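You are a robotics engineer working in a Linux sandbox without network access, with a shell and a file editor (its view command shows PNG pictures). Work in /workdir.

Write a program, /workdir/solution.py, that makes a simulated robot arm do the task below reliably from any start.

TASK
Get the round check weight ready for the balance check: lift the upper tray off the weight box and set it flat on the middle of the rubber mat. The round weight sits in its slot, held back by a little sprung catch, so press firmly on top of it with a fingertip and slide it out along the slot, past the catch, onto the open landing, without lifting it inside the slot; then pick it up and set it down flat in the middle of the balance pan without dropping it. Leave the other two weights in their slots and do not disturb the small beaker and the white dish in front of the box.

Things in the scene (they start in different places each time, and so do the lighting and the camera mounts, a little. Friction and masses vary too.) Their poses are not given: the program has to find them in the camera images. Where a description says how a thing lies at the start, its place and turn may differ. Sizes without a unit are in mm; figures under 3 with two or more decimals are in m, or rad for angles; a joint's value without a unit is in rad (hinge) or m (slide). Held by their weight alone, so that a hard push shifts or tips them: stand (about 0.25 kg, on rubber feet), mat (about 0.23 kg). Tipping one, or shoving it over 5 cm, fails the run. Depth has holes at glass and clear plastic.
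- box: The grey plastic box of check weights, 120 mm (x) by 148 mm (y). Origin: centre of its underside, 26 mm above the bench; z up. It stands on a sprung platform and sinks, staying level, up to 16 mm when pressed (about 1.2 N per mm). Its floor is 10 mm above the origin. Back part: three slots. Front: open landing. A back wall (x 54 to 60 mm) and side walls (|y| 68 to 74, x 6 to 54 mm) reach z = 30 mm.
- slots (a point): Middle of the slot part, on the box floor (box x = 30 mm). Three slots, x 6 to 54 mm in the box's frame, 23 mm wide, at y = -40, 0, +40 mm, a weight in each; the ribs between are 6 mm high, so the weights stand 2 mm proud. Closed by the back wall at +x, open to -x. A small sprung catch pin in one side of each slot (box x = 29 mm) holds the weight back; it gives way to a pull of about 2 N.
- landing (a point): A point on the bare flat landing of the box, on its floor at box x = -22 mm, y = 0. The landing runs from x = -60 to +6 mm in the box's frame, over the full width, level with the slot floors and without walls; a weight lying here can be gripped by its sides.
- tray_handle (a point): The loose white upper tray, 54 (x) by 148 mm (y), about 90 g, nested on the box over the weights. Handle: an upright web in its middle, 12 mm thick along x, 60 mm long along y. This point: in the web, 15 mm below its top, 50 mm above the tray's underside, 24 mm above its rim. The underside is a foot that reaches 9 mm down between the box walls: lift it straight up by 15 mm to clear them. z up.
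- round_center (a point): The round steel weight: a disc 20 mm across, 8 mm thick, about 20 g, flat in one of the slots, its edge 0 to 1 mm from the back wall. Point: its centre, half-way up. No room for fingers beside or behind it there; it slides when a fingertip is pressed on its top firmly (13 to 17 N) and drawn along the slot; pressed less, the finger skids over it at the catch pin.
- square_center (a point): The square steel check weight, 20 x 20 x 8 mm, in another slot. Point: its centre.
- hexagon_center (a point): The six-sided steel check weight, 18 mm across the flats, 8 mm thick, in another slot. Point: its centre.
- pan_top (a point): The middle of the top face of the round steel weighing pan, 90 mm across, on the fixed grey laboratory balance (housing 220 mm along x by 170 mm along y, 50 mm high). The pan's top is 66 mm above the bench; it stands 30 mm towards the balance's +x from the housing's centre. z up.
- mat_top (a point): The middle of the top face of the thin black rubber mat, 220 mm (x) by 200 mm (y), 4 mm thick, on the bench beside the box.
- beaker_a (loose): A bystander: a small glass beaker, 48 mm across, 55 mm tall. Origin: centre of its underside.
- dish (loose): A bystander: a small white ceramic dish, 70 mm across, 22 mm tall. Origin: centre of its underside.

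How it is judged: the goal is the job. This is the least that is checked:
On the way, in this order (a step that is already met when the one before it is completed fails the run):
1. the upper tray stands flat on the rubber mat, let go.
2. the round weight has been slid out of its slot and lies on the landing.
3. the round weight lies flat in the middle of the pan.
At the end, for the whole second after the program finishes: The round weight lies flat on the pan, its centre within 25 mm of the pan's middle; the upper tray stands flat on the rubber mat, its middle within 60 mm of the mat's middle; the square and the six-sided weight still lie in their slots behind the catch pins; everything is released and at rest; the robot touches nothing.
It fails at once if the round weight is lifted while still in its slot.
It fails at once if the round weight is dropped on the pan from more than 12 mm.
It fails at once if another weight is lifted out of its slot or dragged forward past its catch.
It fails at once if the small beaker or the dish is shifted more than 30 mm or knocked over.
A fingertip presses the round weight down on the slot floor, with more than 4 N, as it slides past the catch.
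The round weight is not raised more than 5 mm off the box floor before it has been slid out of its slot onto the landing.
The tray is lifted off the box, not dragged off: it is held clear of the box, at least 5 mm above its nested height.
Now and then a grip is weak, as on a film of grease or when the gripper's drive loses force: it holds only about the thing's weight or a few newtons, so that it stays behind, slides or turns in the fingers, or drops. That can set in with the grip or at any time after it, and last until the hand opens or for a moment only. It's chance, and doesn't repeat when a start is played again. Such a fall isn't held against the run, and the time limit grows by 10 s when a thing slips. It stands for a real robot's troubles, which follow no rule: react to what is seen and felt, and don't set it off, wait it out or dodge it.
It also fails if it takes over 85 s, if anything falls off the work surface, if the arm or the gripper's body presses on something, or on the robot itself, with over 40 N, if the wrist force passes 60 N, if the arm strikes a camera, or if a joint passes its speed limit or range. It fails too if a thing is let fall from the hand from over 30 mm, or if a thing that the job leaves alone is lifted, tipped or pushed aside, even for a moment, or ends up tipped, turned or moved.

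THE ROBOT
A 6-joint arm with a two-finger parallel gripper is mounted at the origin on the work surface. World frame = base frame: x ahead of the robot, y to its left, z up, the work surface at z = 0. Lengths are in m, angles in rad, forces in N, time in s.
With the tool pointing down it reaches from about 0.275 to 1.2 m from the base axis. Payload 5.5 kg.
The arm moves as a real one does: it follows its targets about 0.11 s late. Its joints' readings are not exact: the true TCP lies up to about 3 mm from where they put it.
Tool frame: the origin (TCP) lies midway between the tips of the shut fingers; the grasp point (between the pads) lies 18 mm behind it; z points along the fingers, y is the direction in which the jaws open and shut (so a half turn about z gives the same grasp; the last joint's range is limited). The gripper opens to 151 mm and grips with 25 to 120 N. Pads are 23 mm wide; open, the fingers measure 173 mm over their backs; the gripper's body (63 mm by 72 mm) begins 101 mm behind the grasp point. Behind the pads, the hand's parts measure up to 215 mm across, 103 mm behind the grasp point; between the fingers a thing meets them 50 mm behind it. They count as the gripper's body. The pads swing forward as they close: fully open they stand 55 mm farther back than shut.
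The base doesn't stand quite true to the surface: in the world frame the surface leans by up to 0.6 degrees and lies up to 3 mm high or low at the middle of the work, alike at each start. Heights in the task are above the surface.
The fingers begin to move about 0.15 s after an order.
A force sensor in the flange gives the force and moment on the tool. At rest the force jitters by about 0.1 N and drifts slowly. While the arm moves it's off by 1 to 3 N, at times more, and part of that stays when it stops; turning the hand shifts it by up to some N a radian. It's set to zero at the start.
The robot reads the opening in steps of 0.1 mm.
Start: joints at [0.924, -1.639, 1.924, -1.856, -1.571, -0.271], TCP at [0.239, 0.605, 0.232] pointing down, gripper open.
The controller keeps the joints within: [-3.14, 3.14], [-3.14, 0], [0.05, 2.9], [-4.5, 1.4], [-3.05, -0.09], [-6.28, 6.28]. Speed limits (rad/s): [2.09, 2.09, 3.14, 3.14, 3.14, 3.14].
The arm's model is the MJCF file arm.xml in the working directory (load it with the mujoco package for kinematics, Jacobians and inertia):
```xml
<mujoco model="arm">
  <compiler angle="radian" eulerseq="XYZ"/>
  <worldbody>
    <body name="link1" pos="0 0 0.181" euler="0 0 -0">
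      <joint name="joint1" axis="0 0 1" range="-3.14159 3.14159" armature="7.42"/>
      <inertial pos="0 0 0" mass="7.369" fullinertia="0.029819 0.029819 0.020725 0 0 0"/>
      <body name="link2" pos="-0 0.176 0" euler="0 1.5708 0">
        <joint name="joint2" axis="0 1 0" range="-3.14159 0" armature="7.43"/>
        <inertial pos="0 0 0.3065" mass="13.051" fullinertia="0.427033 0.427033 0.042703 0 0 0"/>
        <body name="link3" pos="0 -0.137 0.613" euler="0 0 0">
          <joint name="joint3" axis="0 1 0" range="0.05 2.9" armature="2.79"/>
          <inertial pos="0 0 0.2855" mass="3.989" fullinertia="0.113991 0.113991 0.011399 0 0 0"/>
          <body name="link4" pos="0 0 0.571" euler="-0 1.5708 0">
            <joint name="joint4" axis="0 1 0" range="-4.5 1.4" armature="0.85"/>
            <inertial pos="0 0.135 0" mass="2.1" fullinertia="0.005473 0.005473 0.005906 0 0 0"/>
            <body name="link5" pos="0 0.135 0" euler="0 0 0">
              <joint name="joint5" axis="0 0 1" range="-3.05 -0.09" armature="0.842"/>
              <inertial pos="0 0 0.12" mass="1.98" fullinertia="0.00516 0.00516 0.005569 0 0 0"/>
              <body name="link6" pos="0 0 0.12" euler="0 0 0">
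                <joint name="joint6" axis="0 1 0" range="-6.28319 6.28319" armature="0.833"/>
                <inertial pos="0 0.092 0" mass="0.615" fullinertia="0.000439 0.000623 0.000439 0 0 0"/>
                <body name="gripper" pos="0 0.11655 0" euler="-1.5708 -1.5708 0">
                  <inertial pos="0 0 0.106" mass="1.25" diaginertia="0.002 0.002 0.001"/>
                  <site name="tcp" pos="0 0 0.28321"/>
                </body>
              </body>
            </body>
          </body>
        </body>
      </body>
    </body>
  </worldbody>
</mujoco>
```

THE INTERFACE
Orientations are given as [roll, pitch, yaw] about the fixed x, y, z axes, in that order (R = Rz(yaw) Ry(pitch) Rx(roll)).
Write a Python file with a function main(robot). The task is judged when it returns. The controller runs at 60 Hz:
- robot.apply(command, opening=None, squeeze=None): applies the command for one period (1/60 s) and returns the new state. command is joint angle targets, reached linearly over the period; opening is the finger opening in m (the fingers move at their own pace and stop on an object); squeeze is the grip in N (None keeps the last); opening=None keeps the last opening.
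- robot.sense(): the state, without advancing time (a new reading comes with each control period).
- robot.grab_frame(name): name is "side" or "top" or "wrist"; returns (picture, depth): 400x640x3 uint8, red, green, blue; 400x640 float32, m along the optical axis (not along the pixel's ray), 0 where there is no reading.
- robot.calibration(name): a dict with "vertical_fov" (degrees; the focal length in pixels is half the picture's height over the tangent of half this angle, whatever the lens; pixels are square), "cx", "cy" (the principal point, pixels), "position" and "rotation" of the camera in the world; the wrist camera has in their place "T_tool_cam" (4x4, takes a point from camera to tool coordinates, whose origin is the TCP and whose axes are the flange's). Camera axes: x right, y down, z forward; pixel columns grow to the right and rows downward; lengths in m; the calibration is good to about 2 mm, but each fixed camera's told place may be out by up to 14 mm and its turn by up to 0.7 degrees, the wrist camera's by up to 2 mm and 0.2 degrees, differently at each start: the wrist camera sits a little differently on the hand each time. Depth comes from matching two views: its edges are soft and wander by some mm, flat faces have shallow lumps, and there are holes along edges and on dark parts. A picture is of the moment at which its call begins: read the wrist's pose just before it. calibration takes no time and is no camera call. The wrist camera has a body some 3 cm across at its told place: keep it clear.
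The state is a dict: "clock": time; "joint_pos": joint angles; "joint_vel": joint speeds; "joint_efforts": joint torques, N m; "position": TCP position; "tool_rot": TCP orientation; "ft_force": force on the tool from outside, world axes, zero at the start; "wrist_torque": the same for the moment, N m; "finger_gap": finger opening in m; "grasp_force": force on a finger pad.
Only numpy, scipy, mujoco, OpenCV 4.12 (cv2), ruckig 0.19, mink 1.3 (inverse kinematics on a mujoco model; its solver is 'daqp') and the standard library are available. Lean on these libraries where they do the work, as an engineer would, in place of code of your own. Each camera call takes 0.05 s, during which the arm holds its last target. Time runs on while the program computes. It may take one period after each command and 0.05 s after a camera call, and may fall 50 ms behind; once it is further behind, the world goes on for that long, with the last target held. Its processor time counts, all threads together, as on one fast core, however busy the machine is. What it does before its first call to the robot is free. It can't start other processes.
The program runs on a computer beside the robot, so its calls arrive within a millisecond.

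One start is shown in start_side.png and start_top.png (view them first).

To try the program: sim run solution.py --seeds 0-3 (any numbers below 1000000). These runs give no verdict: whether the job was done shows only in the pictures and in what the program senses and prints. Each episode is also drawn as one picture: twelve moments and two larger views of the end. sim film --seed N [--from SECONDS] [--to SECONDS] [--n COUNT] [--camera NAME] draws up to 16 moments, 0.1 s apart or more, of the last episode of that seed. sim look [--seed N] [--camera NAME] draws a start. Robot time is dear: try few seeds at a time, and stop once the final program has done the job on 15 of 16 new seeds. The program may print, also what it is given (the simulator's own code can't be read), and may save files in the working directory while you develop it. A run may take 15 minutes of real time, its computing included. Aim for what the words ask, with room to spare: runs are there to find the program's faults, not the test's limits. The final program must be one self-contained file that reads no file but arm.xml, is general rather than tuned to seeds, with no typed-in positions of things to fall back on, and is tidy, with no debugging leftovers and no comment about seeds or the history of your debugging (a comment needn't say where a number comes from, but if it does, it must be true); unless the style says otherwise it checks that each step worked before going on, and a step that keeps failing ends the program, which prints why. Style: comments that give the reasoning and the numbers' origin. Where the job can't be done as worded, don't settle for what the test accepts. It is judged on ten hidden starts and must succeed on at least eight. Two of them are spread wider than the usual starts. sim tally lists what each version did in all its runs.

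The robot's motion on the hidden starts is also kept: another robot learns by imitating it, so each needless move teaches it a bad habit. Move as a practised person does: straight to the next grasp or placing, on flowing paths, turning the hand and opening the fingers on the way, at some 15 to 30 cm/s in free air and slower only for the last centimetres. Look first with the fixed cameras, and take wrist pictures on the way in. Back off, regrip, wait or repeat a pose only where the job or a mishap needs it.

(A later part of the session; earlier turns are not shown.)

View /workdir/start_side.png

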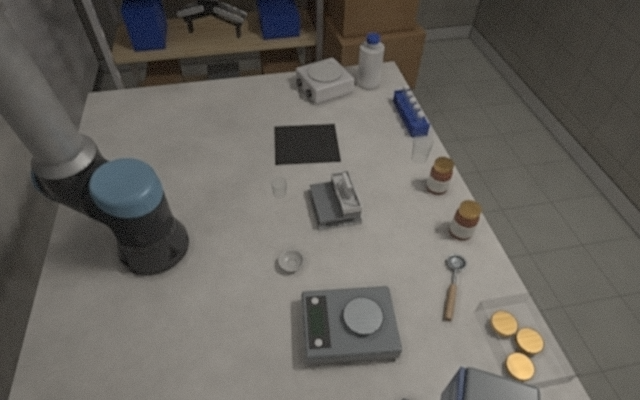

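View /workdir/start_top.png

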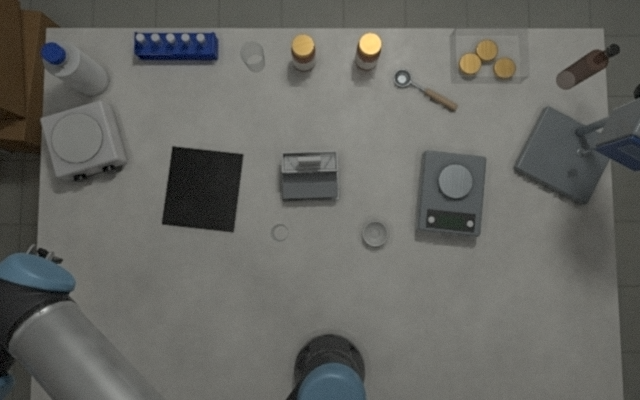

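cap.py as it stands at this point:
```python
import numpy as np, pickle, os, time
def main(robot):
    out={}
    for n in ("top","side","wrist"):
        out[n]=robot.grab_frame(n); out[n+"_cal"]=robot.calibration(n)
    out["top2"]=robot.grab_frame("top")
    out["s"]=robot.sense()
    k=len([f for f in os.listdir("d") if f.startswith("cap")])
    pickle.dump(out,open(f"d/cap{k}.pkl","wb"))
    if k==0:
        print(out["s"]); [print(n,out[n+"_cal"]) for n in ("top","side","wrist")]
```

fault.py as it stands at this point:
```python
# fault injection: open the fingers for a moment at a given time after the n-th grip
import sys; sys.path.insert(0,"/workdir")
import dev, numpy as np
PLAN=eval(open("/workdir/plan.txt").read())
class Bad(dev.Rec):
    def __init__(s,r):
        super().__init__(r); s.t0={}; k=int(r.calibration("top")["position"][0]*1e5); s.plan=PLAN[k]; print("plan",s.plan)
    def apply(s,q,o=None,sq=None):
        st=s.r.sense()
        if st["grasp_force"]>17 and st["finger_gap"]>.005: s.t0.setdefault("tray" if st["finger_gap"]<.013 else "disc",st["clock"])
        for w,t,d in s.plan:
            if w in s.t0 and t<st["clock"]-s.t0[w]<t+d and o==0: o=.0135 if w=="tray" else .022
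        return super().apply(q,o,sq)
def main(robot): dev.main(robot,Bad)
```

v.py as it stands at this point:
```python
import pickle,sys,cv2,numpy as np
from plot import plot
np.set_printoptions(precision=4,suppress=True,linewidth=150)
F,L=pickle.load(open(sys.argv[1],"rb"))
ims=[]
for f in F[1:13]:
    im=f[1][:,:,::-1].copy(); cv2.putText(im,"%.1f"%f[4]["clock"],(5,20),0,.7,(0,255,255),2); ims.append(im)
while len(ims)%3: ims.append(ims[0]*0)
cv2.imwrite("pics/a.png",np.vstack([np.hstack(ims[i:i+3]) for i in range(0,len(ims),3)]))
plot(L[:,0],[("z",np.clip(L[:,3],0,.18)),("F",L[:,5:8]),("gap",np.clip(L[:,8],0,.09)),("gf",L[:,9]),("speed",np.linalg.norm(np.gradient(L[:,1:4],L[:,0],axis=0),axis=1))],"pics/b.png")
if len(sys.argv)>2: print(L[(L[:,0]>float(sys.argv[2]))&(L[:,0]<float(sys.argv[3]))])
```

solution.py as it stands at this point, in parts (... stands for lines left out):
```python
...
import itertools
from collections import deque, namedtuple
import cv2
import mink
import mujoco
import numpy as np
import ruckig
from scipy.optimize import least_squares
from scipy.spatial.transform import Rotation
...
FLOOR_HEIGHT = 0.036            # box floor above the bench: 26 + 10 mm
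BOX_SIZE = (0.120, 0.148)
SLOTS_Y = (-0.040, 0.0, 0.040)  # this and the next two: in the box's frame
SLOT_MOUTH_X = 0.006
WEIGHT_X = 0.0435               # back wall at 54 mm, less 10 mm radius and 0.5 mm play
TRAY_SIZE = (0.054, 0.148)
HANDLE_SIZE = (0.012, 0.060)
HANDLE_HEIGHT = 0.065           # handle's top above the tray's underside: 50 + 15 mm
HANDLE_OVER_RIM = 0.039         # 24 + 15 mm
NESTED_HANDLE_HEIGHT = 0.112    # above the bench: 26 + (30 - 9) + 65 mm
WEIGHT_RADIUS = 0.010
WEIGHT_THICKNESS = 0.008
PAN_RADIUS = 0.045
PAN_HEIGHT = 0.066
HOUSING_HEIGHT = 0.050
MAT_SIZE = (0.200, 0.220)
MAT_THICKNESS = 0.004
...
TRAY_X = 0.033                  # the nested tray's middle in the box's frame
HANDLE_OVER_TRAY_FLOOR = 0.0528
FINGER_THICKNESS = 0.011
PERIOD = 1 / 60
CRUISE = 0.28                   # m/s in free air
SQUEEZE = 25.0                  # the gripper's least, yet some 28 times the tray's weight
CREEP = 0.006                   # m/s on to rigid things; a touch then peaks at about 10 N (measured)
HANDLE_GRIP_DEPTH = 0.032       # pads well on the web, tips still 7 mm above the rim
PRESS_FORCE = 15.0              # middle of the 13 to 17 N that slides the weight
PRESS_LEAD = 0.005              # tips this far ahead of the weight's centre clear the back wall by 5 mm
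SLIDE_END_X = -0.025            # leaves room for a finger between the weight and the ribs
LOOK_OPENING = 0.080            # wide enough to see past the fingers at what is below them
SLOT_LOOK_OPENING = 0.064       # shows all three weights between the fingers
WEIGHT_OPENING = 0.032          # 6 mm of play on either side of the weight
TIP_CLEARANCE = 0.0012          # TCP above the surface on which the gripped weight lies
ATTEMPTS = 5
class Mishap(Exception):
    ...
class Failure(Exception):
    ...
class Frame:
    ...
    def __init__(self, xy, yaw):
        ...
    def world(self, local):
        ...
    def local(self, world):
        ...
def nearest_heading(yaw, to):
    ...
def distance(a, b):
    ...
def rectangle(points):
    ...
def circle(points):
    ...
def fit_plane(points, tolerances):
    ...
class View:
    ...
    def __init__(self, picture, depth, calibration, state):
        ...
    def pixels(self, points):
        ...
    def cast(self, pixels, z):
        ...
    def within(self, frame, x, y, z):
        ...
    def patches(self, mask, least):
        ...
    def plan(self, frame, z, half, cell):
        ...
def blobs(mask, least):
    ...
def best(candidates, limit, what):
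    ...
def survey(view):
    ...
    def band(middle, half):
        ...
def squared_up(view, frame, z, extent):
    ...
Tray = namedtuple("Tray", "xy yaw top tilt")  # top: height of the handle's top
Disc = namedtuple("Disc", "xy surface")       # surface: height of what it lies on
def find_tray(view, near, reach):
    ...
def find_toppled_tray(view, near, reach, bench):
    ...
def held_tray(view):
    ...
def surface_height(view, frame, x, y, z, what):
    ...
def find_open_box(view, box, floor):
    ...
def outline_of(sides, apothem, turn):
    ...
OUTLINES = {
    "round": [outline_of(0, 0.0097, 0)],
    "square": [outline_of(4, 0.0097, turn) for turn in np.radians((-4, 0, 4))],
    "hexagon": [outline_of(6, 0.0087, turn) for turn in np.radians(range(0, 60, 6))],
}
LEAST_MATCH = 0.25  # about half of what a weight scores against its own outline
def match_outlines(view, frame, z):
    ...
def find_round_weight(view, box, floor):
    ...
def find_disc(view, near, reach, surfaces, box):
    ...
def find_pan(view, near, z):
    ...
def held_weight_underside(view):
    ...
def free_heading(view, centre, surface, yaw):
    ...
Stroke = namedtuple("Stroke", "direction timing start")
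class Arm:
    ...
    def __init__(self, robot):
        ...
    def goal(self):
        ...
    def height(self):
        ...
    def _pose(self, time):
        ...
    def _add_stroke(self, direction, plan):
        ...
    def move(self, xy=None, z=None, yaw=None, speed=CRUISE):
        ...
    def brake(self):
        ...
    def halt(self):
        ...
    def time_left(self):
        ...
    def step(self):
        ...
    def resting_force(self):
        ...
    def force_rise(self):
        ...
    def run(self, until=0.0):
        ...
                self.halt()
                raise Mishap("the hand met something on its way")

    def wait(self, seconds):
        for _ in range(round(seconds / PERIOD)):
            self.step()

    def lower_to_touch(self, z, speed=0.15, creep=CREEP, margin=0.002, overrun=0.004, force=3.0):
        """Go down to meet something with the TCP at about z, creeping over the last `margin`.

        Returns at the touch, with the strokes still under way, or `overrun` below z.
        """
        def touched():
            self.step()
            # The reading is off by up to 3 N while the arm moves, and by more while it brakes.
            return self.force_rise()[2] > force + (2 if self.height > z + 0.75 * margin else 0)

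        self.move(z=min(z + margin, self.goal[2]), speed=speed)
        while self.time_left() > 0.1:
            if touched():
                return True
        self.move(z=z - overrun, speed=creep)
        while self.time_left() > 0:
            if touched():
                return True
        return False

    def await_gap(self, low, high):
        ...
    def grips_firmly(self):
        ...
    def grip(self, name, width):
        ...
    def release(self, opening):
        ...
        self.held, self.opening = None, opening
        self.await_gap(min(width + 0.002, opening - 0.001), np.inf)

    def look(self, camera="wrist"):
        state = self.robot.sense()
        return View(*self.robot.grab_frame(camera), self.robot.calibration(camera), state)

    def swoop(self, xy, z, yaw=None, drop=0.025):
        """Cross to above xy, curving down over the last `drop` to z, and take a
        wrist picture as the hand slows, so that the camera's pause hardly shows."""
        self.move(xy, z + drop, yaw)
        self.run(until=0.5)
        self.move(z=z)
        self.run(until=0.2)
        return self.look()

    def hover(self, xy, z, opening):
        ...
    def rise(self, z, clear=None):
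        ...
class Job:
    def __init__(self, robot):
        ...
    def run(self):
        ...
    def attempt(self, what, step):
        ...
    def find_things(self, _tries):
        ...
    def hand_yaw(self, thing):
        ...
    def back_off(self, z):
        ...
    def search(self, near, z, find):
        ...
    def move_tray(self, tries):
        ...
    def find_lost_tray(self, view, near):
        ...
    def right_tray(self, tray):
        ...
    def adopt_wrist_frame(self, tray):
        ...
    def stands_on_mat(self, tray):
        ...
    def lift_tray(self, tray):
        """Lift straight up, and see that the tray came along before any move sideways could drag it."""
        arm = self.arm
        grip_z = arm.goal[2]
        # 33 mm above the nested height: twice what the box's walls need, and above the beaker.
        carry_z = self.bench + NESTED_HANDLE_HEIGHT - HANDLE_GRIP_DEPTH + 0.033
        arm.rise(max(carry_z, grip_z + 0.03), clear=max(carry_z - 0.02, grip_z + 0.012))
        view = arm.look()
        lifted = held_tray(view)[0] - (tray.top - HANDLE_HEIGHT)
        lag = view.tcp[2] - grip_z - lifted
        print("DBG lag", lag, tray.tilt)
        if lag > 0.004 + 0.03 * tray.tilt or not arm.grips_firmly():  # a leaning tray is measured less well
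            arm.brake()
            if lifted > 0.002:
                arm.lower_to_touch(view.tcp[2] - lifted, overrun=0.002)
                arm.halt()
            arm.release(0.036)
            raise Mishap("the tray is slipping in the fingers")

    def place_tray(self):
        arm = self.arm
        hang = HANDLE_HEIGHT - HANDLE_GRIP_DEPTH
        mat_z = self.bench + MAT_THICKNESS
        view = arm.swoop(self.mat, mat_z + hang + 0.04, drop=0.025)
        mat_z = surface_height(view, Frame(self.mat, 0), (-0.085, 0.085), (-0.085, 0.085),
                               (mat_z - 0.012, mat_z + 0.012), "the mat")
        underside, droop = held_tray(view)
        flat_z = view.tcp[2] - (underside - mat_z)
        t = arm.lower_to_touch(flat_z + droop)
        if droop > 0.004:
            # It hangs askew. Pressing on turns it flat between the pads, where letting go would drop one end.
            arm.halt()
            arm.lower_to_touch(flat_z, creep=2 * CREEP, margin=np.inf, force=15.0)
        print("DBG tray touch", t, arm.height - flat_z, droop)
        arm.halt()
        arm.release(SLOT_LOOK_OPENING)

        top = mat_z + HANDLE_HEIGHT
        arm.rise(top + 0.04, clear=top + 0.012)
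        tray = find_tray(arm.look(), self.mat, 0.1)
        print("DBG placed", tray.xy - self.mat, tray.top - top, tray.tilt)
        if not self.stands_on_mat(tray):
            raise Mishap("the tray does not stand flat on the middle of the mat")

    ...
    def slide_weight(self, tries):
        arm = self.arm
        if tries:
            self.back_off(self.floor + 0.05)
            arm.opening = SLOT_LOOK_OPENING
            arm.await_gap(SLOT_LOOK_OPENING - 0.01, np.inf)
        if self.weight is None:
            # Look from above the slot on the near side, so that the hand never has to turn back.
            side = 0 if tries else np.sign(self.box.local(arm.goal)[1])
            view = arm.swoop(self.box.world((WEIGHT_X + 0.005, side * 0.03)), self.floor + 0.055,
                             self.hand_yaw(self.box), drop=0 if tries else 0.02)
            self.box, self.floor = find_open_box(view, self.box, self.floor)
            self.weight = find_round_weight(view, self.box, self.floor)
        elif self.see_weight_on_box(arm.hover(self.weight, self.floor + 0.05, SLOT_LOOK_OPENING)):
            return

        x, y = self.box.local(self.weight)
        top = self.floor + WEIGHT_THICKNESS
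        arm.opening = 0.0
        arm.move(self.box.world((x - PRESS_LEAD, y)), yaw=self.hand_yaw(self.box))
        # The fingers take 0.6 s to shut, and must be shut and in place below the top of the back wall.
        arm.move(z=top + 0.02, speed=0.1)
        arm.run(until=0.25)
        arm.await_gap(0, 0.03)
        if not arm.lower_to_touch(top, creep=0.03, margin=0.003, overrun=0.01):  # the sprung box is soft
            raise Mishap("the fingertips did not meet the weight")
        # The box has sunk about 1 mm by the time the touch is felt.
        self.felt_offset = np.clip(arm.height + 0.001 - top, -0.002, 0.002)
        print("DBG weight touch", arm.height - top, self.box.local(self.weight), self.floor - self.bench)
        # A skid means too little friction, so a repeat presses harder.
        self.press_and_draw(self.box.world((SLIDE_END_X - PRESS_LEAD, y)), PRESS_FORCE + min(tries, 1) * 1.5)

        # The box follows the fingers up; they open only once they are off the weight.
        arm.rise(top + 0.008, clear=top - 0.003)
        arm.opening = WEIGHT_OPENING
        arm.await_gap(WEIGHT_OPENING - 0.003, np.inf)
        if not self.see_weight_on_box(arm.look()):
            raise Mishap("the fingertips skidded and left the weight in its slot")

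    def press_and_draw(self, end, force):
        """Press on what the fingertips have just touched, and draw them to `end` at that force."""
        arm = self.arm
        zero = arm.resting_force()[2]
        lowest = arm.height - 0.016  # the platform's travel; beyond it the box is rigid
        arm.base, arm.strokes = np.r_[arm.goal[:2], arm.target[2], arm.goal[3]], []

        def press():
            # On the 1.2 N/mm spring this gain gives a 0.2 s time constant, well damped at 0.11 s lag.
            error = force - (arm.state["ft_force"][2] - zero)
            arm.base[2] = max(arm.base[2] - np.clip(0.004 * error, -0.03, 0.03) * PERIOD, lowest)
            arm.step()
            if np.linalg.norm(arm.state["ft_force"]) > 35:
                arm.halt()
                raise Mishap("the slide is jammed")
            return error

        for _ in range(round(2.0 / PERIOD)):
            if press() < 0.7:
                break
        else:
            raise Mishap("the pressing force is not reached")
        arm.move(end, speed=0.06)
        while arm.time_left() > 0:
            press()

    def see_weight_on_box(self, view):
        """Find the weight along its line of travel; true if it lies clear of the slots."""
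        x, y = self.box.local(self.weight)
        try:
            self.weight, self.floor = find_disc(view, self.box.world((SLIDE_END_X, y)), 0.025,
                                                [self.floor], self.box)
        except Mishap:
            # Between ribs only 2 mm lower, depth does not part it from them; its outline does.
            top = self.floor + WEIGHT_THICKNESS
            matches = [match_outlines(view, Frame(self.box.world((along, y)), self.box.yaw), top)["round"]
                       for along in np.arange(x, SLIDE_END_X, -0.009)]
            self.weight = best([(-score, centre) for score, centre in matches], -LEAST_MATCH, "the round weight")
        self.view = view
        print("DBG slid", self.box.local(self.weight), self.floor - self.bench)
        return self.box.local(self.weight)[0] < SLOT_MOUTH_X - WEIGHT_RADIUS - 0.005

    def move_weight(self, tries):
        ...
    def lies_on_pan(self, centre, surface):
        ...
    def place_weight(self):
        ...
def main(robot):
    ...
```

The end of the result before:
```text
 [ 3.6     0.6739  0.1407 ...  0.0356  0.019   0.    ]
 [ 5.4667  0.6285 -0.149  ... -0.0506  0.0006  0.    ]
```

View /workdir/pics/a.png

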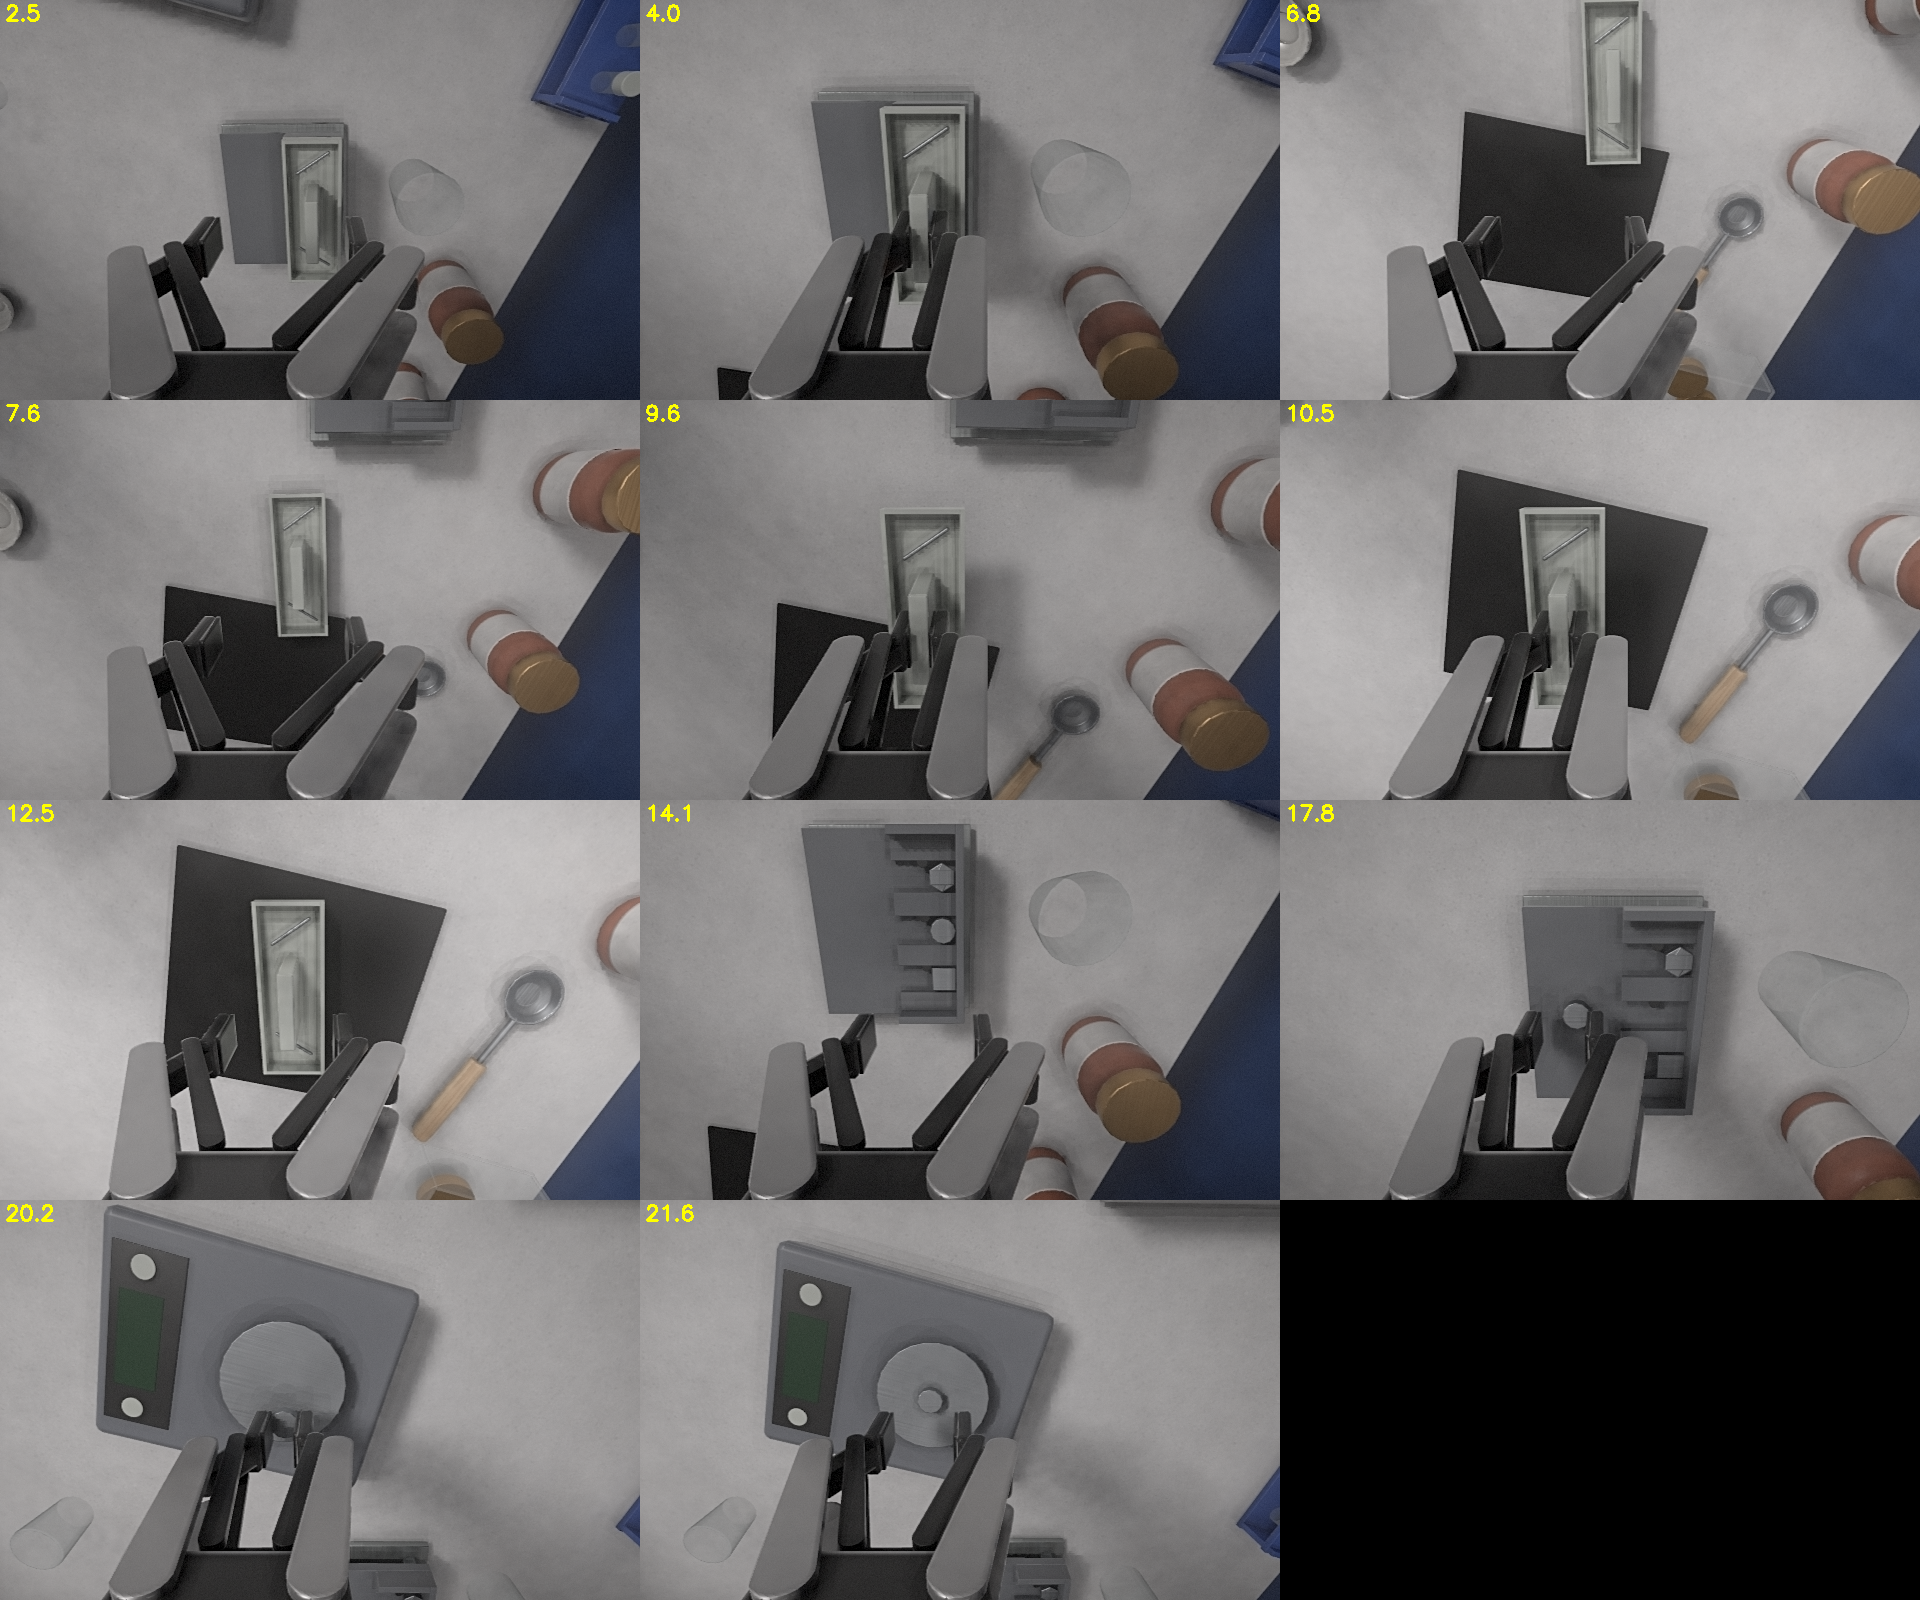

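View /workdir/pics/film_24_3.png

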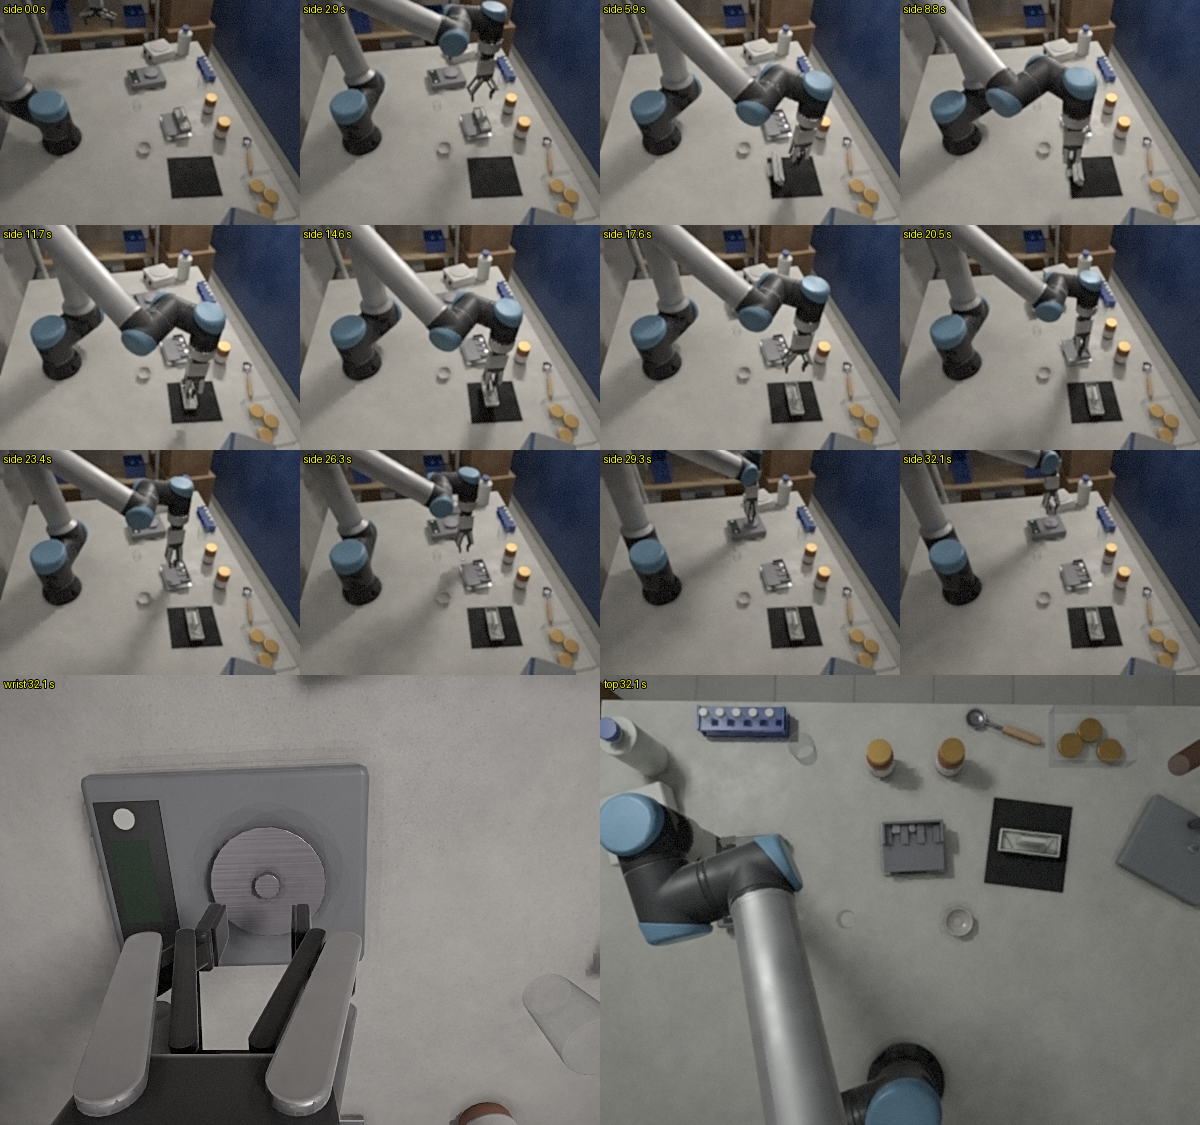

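```bash
cd /workdir; cat > cap.py <<'E'
import pickle
def main(robot):
    f=robot.grab_frame("top"); c=robot.calibration("top")
    pickle.dump((*f,c,robot.sense()),open("d/top_%d.pkl"%(c["position"][0]*1e6),"wb"))
E
sim run cap.py --seeds 100-139 | tail -1
cat > t5.py <<'E'
from solution import *
import pickle,glob
np.set_printoptions(precision=3,suppress=True,linewidth=170)
R=[]
for fn in sorted(glob.glob("d/top_*.pkl")):
    d=pickle.load(open(fn,"rb")); v=View(*d)
    try: b,m,p=survey(v)
    except Mishap as e: print(fn,e); continue
    s=v.points[::4,::4][v.level[::4,::4]]; pl=fit_plane(s[abs(s[:,2])<.04],(.015,.008,.004,.003)); h=v.z-v.points[...,:2]@pl[:2]-pl[2]
    T=v.points[v.level&(h>.06)&(h<.3)]; T=T[(abs(b.local(T))>(.07,.085)).any(1)&(distance(T,p)>.06)]
    hole=cv2.morphologyEx((d[1]==0).astype(np.uint8),cv2.MORPH_OPEN,np.ones((2,2)))>0
    G=v.cast(np.argwhere(hole)[:,::-1],.06); G=G[(abs(b.local(G))>(.08,.095)).any(1)&(distance(G,p)>.14)&(distance(G,m)>.145)]
    def clr(P,a,e,half):
        return min(np.linalg.norm(np.maximum(abs(Frame(a+(e-a)*t,b.yaw).local(P))-half,0),axis=1).min() for t in np.linspace(0,1,25))
    c=[clr(P,*q) for q in ((b.world((.033,0)),m,(.027,.074)),(b.world((.048,0)),m,(.043,.012)),(b.world((-.025,0)),p,(.02,.012))) for P in (T,G)]
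    print(fn[6:12],b.xy,"%4.0f"%((np.degrees(b.yaw)+180)%360-180),m,p,np.array(c)); R.append((min(c[:4]),d[0]))
R.sort(key=lambda r:r[0]); I=[r[1][:,:,::-1] for r in R[:6]]
cv2.imwrite("pics/a.png",np.vstack([np.hstack(I[:3]),np.hstack(I[3:])]))
E
python t5.py
```

View /workdir/pics/a.png

```text
40 run
342531 [ 0.498 -0.128]    4 [0.465 0.208] [ 0.449 -0.375] [0.251 0.121 0.226 0.114 0.21  0.27 ]
345923 [ 0.487 -0.093]   15 [0.508 0.269] [ 0.607 -0.363] [0.226 0.097 0.223 0.1   0.203 0.143]
350767 [0.57  0.001]  -13 [0.472 0.305] [ 0.479 -0.208] [0.142 0.085 0.129 0.113 0.225 0.17 ]
355282 [0.471 0.073]  -16 [0.391 0.377] [ 0.444 -0.319] [0.171 0.065 0.224 0.096 0.257 0.091]
356523 [0.615 0.073]   13 [0.563 0.396] [ 0.399 -0.412] [0.084 0.067 0.11  0.043 0.206 0.158]
356569 [ 0.556 -0.096]    7 [ 0.503 -0.36 ] [0.431 0.391] [0.17  0.194 0.152 0.201 0.184 0.134]
358246 [0.545 0.055]    1 [ 0.483 -0.258] [0.547 0.314] [0.162 0.158 0.131 0.148 0.225 0.173]
359252 [ 0.527 -0.039]   19 [ 0.508 -0.304] [0.528 0.3  ] [0.213 0.193 0.216 0.205 0.234 0.151]
360630 [ 0.609 -0.093]  -12 [ 0.563 -0.349] [0.561 0.388] [0.137 0.153 0.117 0.123 0.168 0.166]
361165 [0.546 0.043]    2 [0.495 0.396] [ 0.45  -0.247] [0.09  0.142 0.143 0.129 0.266 0.163]
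361913 [ 0.476 -0.055]    8 [ 0.427 -0.357] [0.423 0.256] [0.187 0.139 0.217 0.191 0.297 0.044]
363139 [0.491 0.105]  -11 [ 0.398 -0.193] [0.469 0.347] [0.226 0.148 0.207 0.159 0.21  0.105]
363202 [ 0.531 -0.005]   14 [ 0.498 -0.311] [0.502 0.39 ] [0.191 0.205 0.209 0.213 0.18  0.132]
363804 [0.674 0.104]    3 [ 0.578 -0.191] [0.465 0.322] [0.101 0.069 0.104 0.087 0.199 0.152]
363935 [0.448 0.114]   17 [ 0.432 -0.216] [0.411 0.361] [0.262 0.14  0.25  0.168 0.228 0.106]
365823 [ 0.56  -0.004]    9 [0.548 0.313] [ 0.556 -0.327] [0.136 0.164 0.13  0.142 0.207 0.186]
366612 [0.643 0.022]   -7 [ 0.58  -0.336] [0.596 0.374] [0.051 0.099 0.022 0.068 0.117 0.131]
367117 [0.633 0.005]    1 [ 0.569 -0.343] [0.607 0.422] [0.098 0.147 0.084 0.127 0.139 0.14 ]
370227 [ 0.545 -0.095]   19 [0.539 0.171] [ 0.47  -0.375] [0.182 0.105 0.171 0.101 0.221 0.252]
370792 [ 0.563 -0.064]  -11 [ 0.487 -0.326] [0.562 0.341] [0.173 0.208 0.16  0.2   0.194 0.178]
372374 [ 0.508 -0.01 ]    5 [0.499 0.367] [ 0.483 -0.271] [0.136 0.135 0.187 0.128 0.308 0.196]
372437 [ 0.566 -0.04 ]   -4 [ 0.459 -0.296] [0.509 0.309] [0.188 0.175 0.187 0.202 0.233 0.089]
372815 [ 0.566 -0.106]   -6 [0.478 0.256] [ 0.557 -0.367] [0.143 0.082 0.14  0.095 0.2   0.179]
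372962 [0.448 0.105]  -20 [ 0.453 -0.241] [0.429 0.418] [0.266 0.104 0.26  0.103 0.193 0.048]
373144 [0.485 0.08 ]    1 [0.407 0.386] [ 0.488 -0.213] [0.164 0.056 0.194 0.07  0.312 0.058]
373218 [0.569 0.018]    6 [0.576 0.386] [ 0.518 -0.325] [0.083 0.089 0.145 0.079 0.241 0.15 ]
373945 [0.487 0.048]  -16 [ 0.448 -0.265] [0.51 0.31] [0.235 0.142 0.218 0.148 0.223 0.083]
375823 [ 0.473 -0.064]   10 [ 0.393 -0.355] [0.419 0.191] [0.203 0.171 0.258 0.202 0.348 0.125]
376199 [0.611 0.003]    0 [0.598 0.33 ] [ 0.584 -0.315] [0.116 0.086 0.092 0.082 0.181 0.169]
377817 [ 0.466 -0.073]   16 [0.446 0.291] [ 0.462 -0.405] [0.219 0.081 0.207 0.079 0.188 0.212]
378279 [0.484 0.019]  -14 [0.406 0.334] [ 0.43  -0.226] [0.194 0.057 0.246 0.085 0.33  0.098]
379285 [0.551 0.055]  -12 [ 0.466 -0.3  ] [0.573 0.297] [0.192 0.179 0.173 0.188 0.246 0.129]
379489 [0.532 0.099]  -18 [ 0.528 -0.246] [0.527 0.373] [0.198 0.153 0.18  0.161 0.167 0.144]
379976 [ 0.556 -0.087]   -4 [0.466 0.236] [ 0.518 -0.341] [0.143 0.088 0.112 0.104 0.208 0.196]
384146 [0.604 0.048]   -3 [ 0.555 -0.24 ] [0.581 0.359] [0.114 0.113 0.088 0.109 0.18  0.172]
385148 [ 0.548 -0.011]   17 [0.533 0.291] [ 0.591 -0.404] [0.166 0.121 0.172 0.12  0.174 0.164]
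387806 [ 0.551 -0.029]   -6 [0.527 0.346] [ 0.472 -0.288] [0.156 0.096 0.166 0.103 0.262 0.16 ]
388420 [ 0.503 -0.032]   21 [0.55  0.259] [ 0.639 -0.279] [0.219 0.116 0.22  0.123 0.281 0.122]
390750 [0.509 0.079]   -8 [0.517 0.368] [ 0.471 -0.297] [0.131 0.124 0.193 0.132 0.281 0.119]
392917 [0.632 0.04 ]   10 [ 0.566 -0.315] [0.459 0.301] [0.098 0.107 0.073 0.12  0.166 0.108]
```

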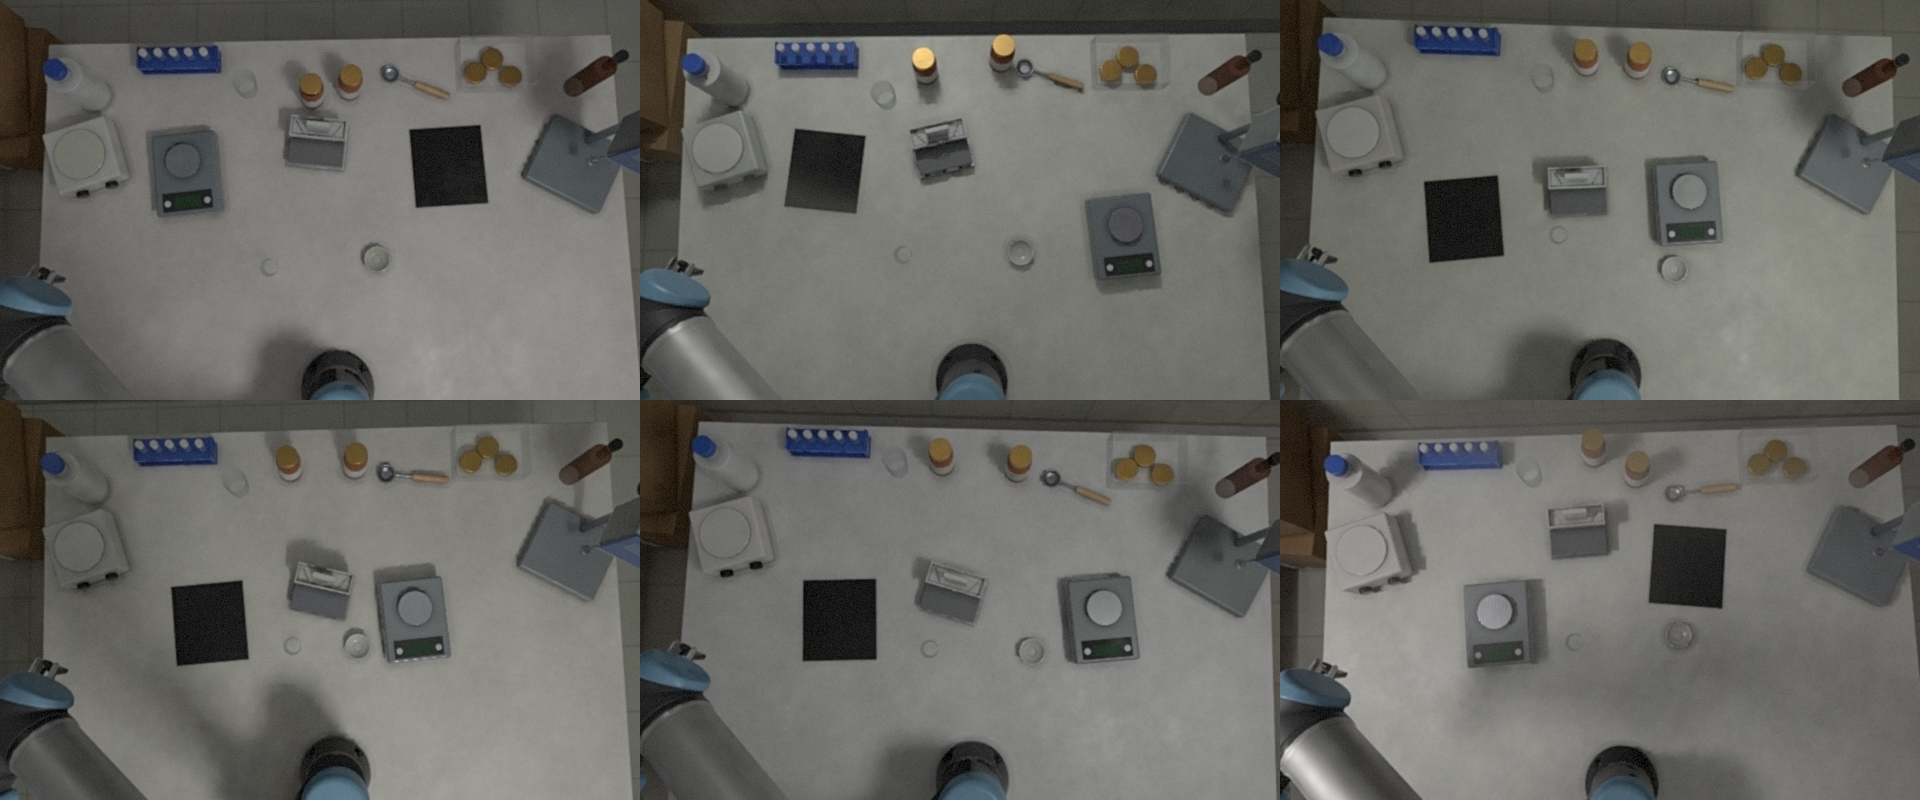

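```bash
cd /workdir; python - <<'E'
s=open("solution.py").read()
def R(a,b):
    global s
    assert s.count(a)==1,(s.count(a),a)
    s=s.replace(a,b)
def B(a,b,new):
    global s
    i=s.index(a); j=s.index(b,i); s=s[:i]+new+s[j:]
B("        t = arm.lower_to_touch(flat_z + droop)",'        print("DBG tray touch"','''        # A grip that has gone weak gives way unfelt, so it is the picture below that tells whether the tray stands.
        t = arm.lower_to_touch(flat_z + droop, overrun=droop + 0.004)
''')
R(", overrun=0.004, force=3.0):",", overrun=0.004):")
R("force + (2 if self.height > z + 0.75 * margin else 0)","(3.0 if self.height < z + 0.75 * margin else 5.0)")
R("lag > 0.004 + 0.03","lag > 0.002 + 0.04")
B("        if tries:\n            self.back_off(self.floor","        x, y = self.box.local(self.weight)\n        top",'''        # High enough for the open fingers to pass over the jars behind the box, some 115 mm tall (measured).
        look_z = self.floor + 0.08
        if tries:
            self.back_off(look_z)
        if self.weight is None:
            self.choose_weight(tries, look_z)
        elif self.see_weight_on_box(arm.hover(self.weight, look_z, SLOT_LOOK_OPENING)):
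            return

''')
R('''    def press_and_draw(''','''    def choose_weight(self, tries, look_z):
        arm = self.arm
        if tries:
            # Each new look is from a little farther along, where the steel glints differently.
            spot = Frame(self.box.world((WEIGHT_X + 0.005, 0)), arm.goal[3]).world((-0.02 * tries, 0))
            view = arm.hover(spot, look_z, SLOT_LOOK_OPENING)
        else:
            # Aim for the near side's slot, so that the hand never has to turn back.
            side = np.sign(self.box.local(arm.goal)[1])
            view = arm.swoop(self.box.world((WEIGHT_X + 0.005, side * 0.03)), look_z,
                             self.hand_yaw(self.box), drop=0.005, early=0.1)
        self.box, self.floor = find_open_box(view, self.box, self.floor)
        self.weight = find_round_weight(view, self.box, self.floor)

    def press_and_draw(''')
R("def swoop(self, xy, z, yaw=None, drop=0.025):","def swoop(self, xy, z, yaw=None, drop=0.025, early=0.2):")
R('''        wrist picture as the hand slows, so that the camera's pause hardly shows."""''','''        wrist picture `early` seconds before the end: the hand is slowing then, so
        the camera's pause hardly shows."""''')
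R("self.run(until=0.2)\n        return self.look()","self.run(until=early)\n        return self.look()")
B("        # The fingers take 0.6 s","        arm.await_gap(0, 0.03)",'''        # The fingers shut on the way down, and must be in place before they are below the back wall's top.
        arm.move(z=top + 0.018, speed=0.15)
        arm.run(until=0.25)
''')
R("arm.await_gap(0, 0.03)","arm.await_gap(0, 0.02)")
open("solution.py","w").write(s)
E
cat > fault2.py <<'E'
import sys; sys.path.insert(0,"/workdir")
import fault, dev, solution as S
pd=S.Job.press_and_draw; n=[0]
def weak(self,end,force):
    n[0]+=1; return pd(self,end,4.5 if n[0]==1 else force)
S.Job.press_and_draw=weak
se=S.Job.search
def search(self,near,z,find):
    k=[0]
    def f(v):
        k[0]+=1
        if k[0]==1: raise S.Mishap("forced")
        return find(v)
    return se(self,near,z,f)
S.Job.search=search
main=fault.main
E
echo '{36399:[("disc",1.0,.15)],36144:[("tray",.9,.25),("disc",1.15,.15)]}' > plan.txt
sim run fault2.py --seeds 0,5; python v.py d/r_36399.pkl
```

View /workdir/pics/a.png

```text
seed 0: ran (24.93 s)
  peaks (forces smoothed over 0.04 s; joint_speed as a share of its limit): {'wrist_N': 11.1, 'joint_speed': 0.26}
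  printed:
    plan [('disc', 1.0, 0.15)]
    DBG lag 0.00010071502222361306 0.006451426995734298
    DBG tray touch True -0.00023711377599258676 0.0
    DBG placed [-0.0001 -0.0004] -0.00041746027767658456 0.0058957288396901475
    DBG [{'round': 0.44, 'square': 0.48, 'hexagon': 0.66}, {'round': 0.44, 'square': 0.73, 'hexagon': 0.38}, {'round': 0.73, 'square': 0.52, 'hexagon': 0.57}] [1.7376 1.621  2.117 ]
    DBG weight touch -0.0026733256684529708 [0.0431 0.0404] 0.03662432011961937
    DBG slid [-0.0235  0.0392] 0.03652367153763771
    15.2 s, moving the weight: the weight slipped out of the fingers
    DBG held 200 0.005213948375874543 0.0013258181840338085
    DBG pan [ 0.0031 -0.0016] 0.06303252679109574 hang 0 True -0.00029640190877072703
    DBG final [-0.0001  0.0007] -0.000324352264404304
    Done: the tray is on the mat and the round weight is on the pan.
    d/r_36399.pkl
seed 5: ran (31.48 s)
  peaks (forces smoothed over 0.04 s; joint_speed as a share of its limit): {'wrist_N': 6.17, 'joint_speed': 0.27}
  printed:
    plan [('tray', 0.9, 0.25), ('disc', 1.15, 0.15)]
    DBG lag -5.72662726564116e-05 0.005821714096286571
    5.0 s, moving the tray: the tray slipped out of the fingers
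    DBG lag 0.0021448349948367806 0.3069948487894729
    DBG tray touch True 0.014105281361786612 0.024440155915509347
    DBG placed [-0.0052 -0.0177] -0.00023804377764463647 0.007632184421296066
    DBG [{'round': 0.48, 'square': 0.47, 'hexagon': 0.67}, {'round': 0.4, 'square': 0.74, 'hexagon': 0.33}, {'round': 0.61, 'square': 0.47, 'hexagon': 0.51}] [1.7258 1.5331 2.0215]
    DBG weight touch 0.0006983495493020214 [0.0427 0.0404] 0.03611007732152939
    DBG slid [-0.0175  0.0408] 0.03611007732152939
    21.5 s, moving the weight: the weight slipped out of the fingers
    DBG held 192 0.03306533608748183 -0.0015939613605624042
    DBG pan [ 0.0025 -0.0003] 0.06150006902217865 hang 0.0031246147214372133 True 0.0028399207697542145
    DBG final [0.0003 0.0005] -0.00024854260683060403
    Done: the tray is on the mat and the round weight is on the pan.
    d/r_36144.pkl
seed 0 drawn, picture: /workdir/pics/film_66_0.png
seed 5 drawn, picture: /workdir/pics/film_66_5.png
2 run
```

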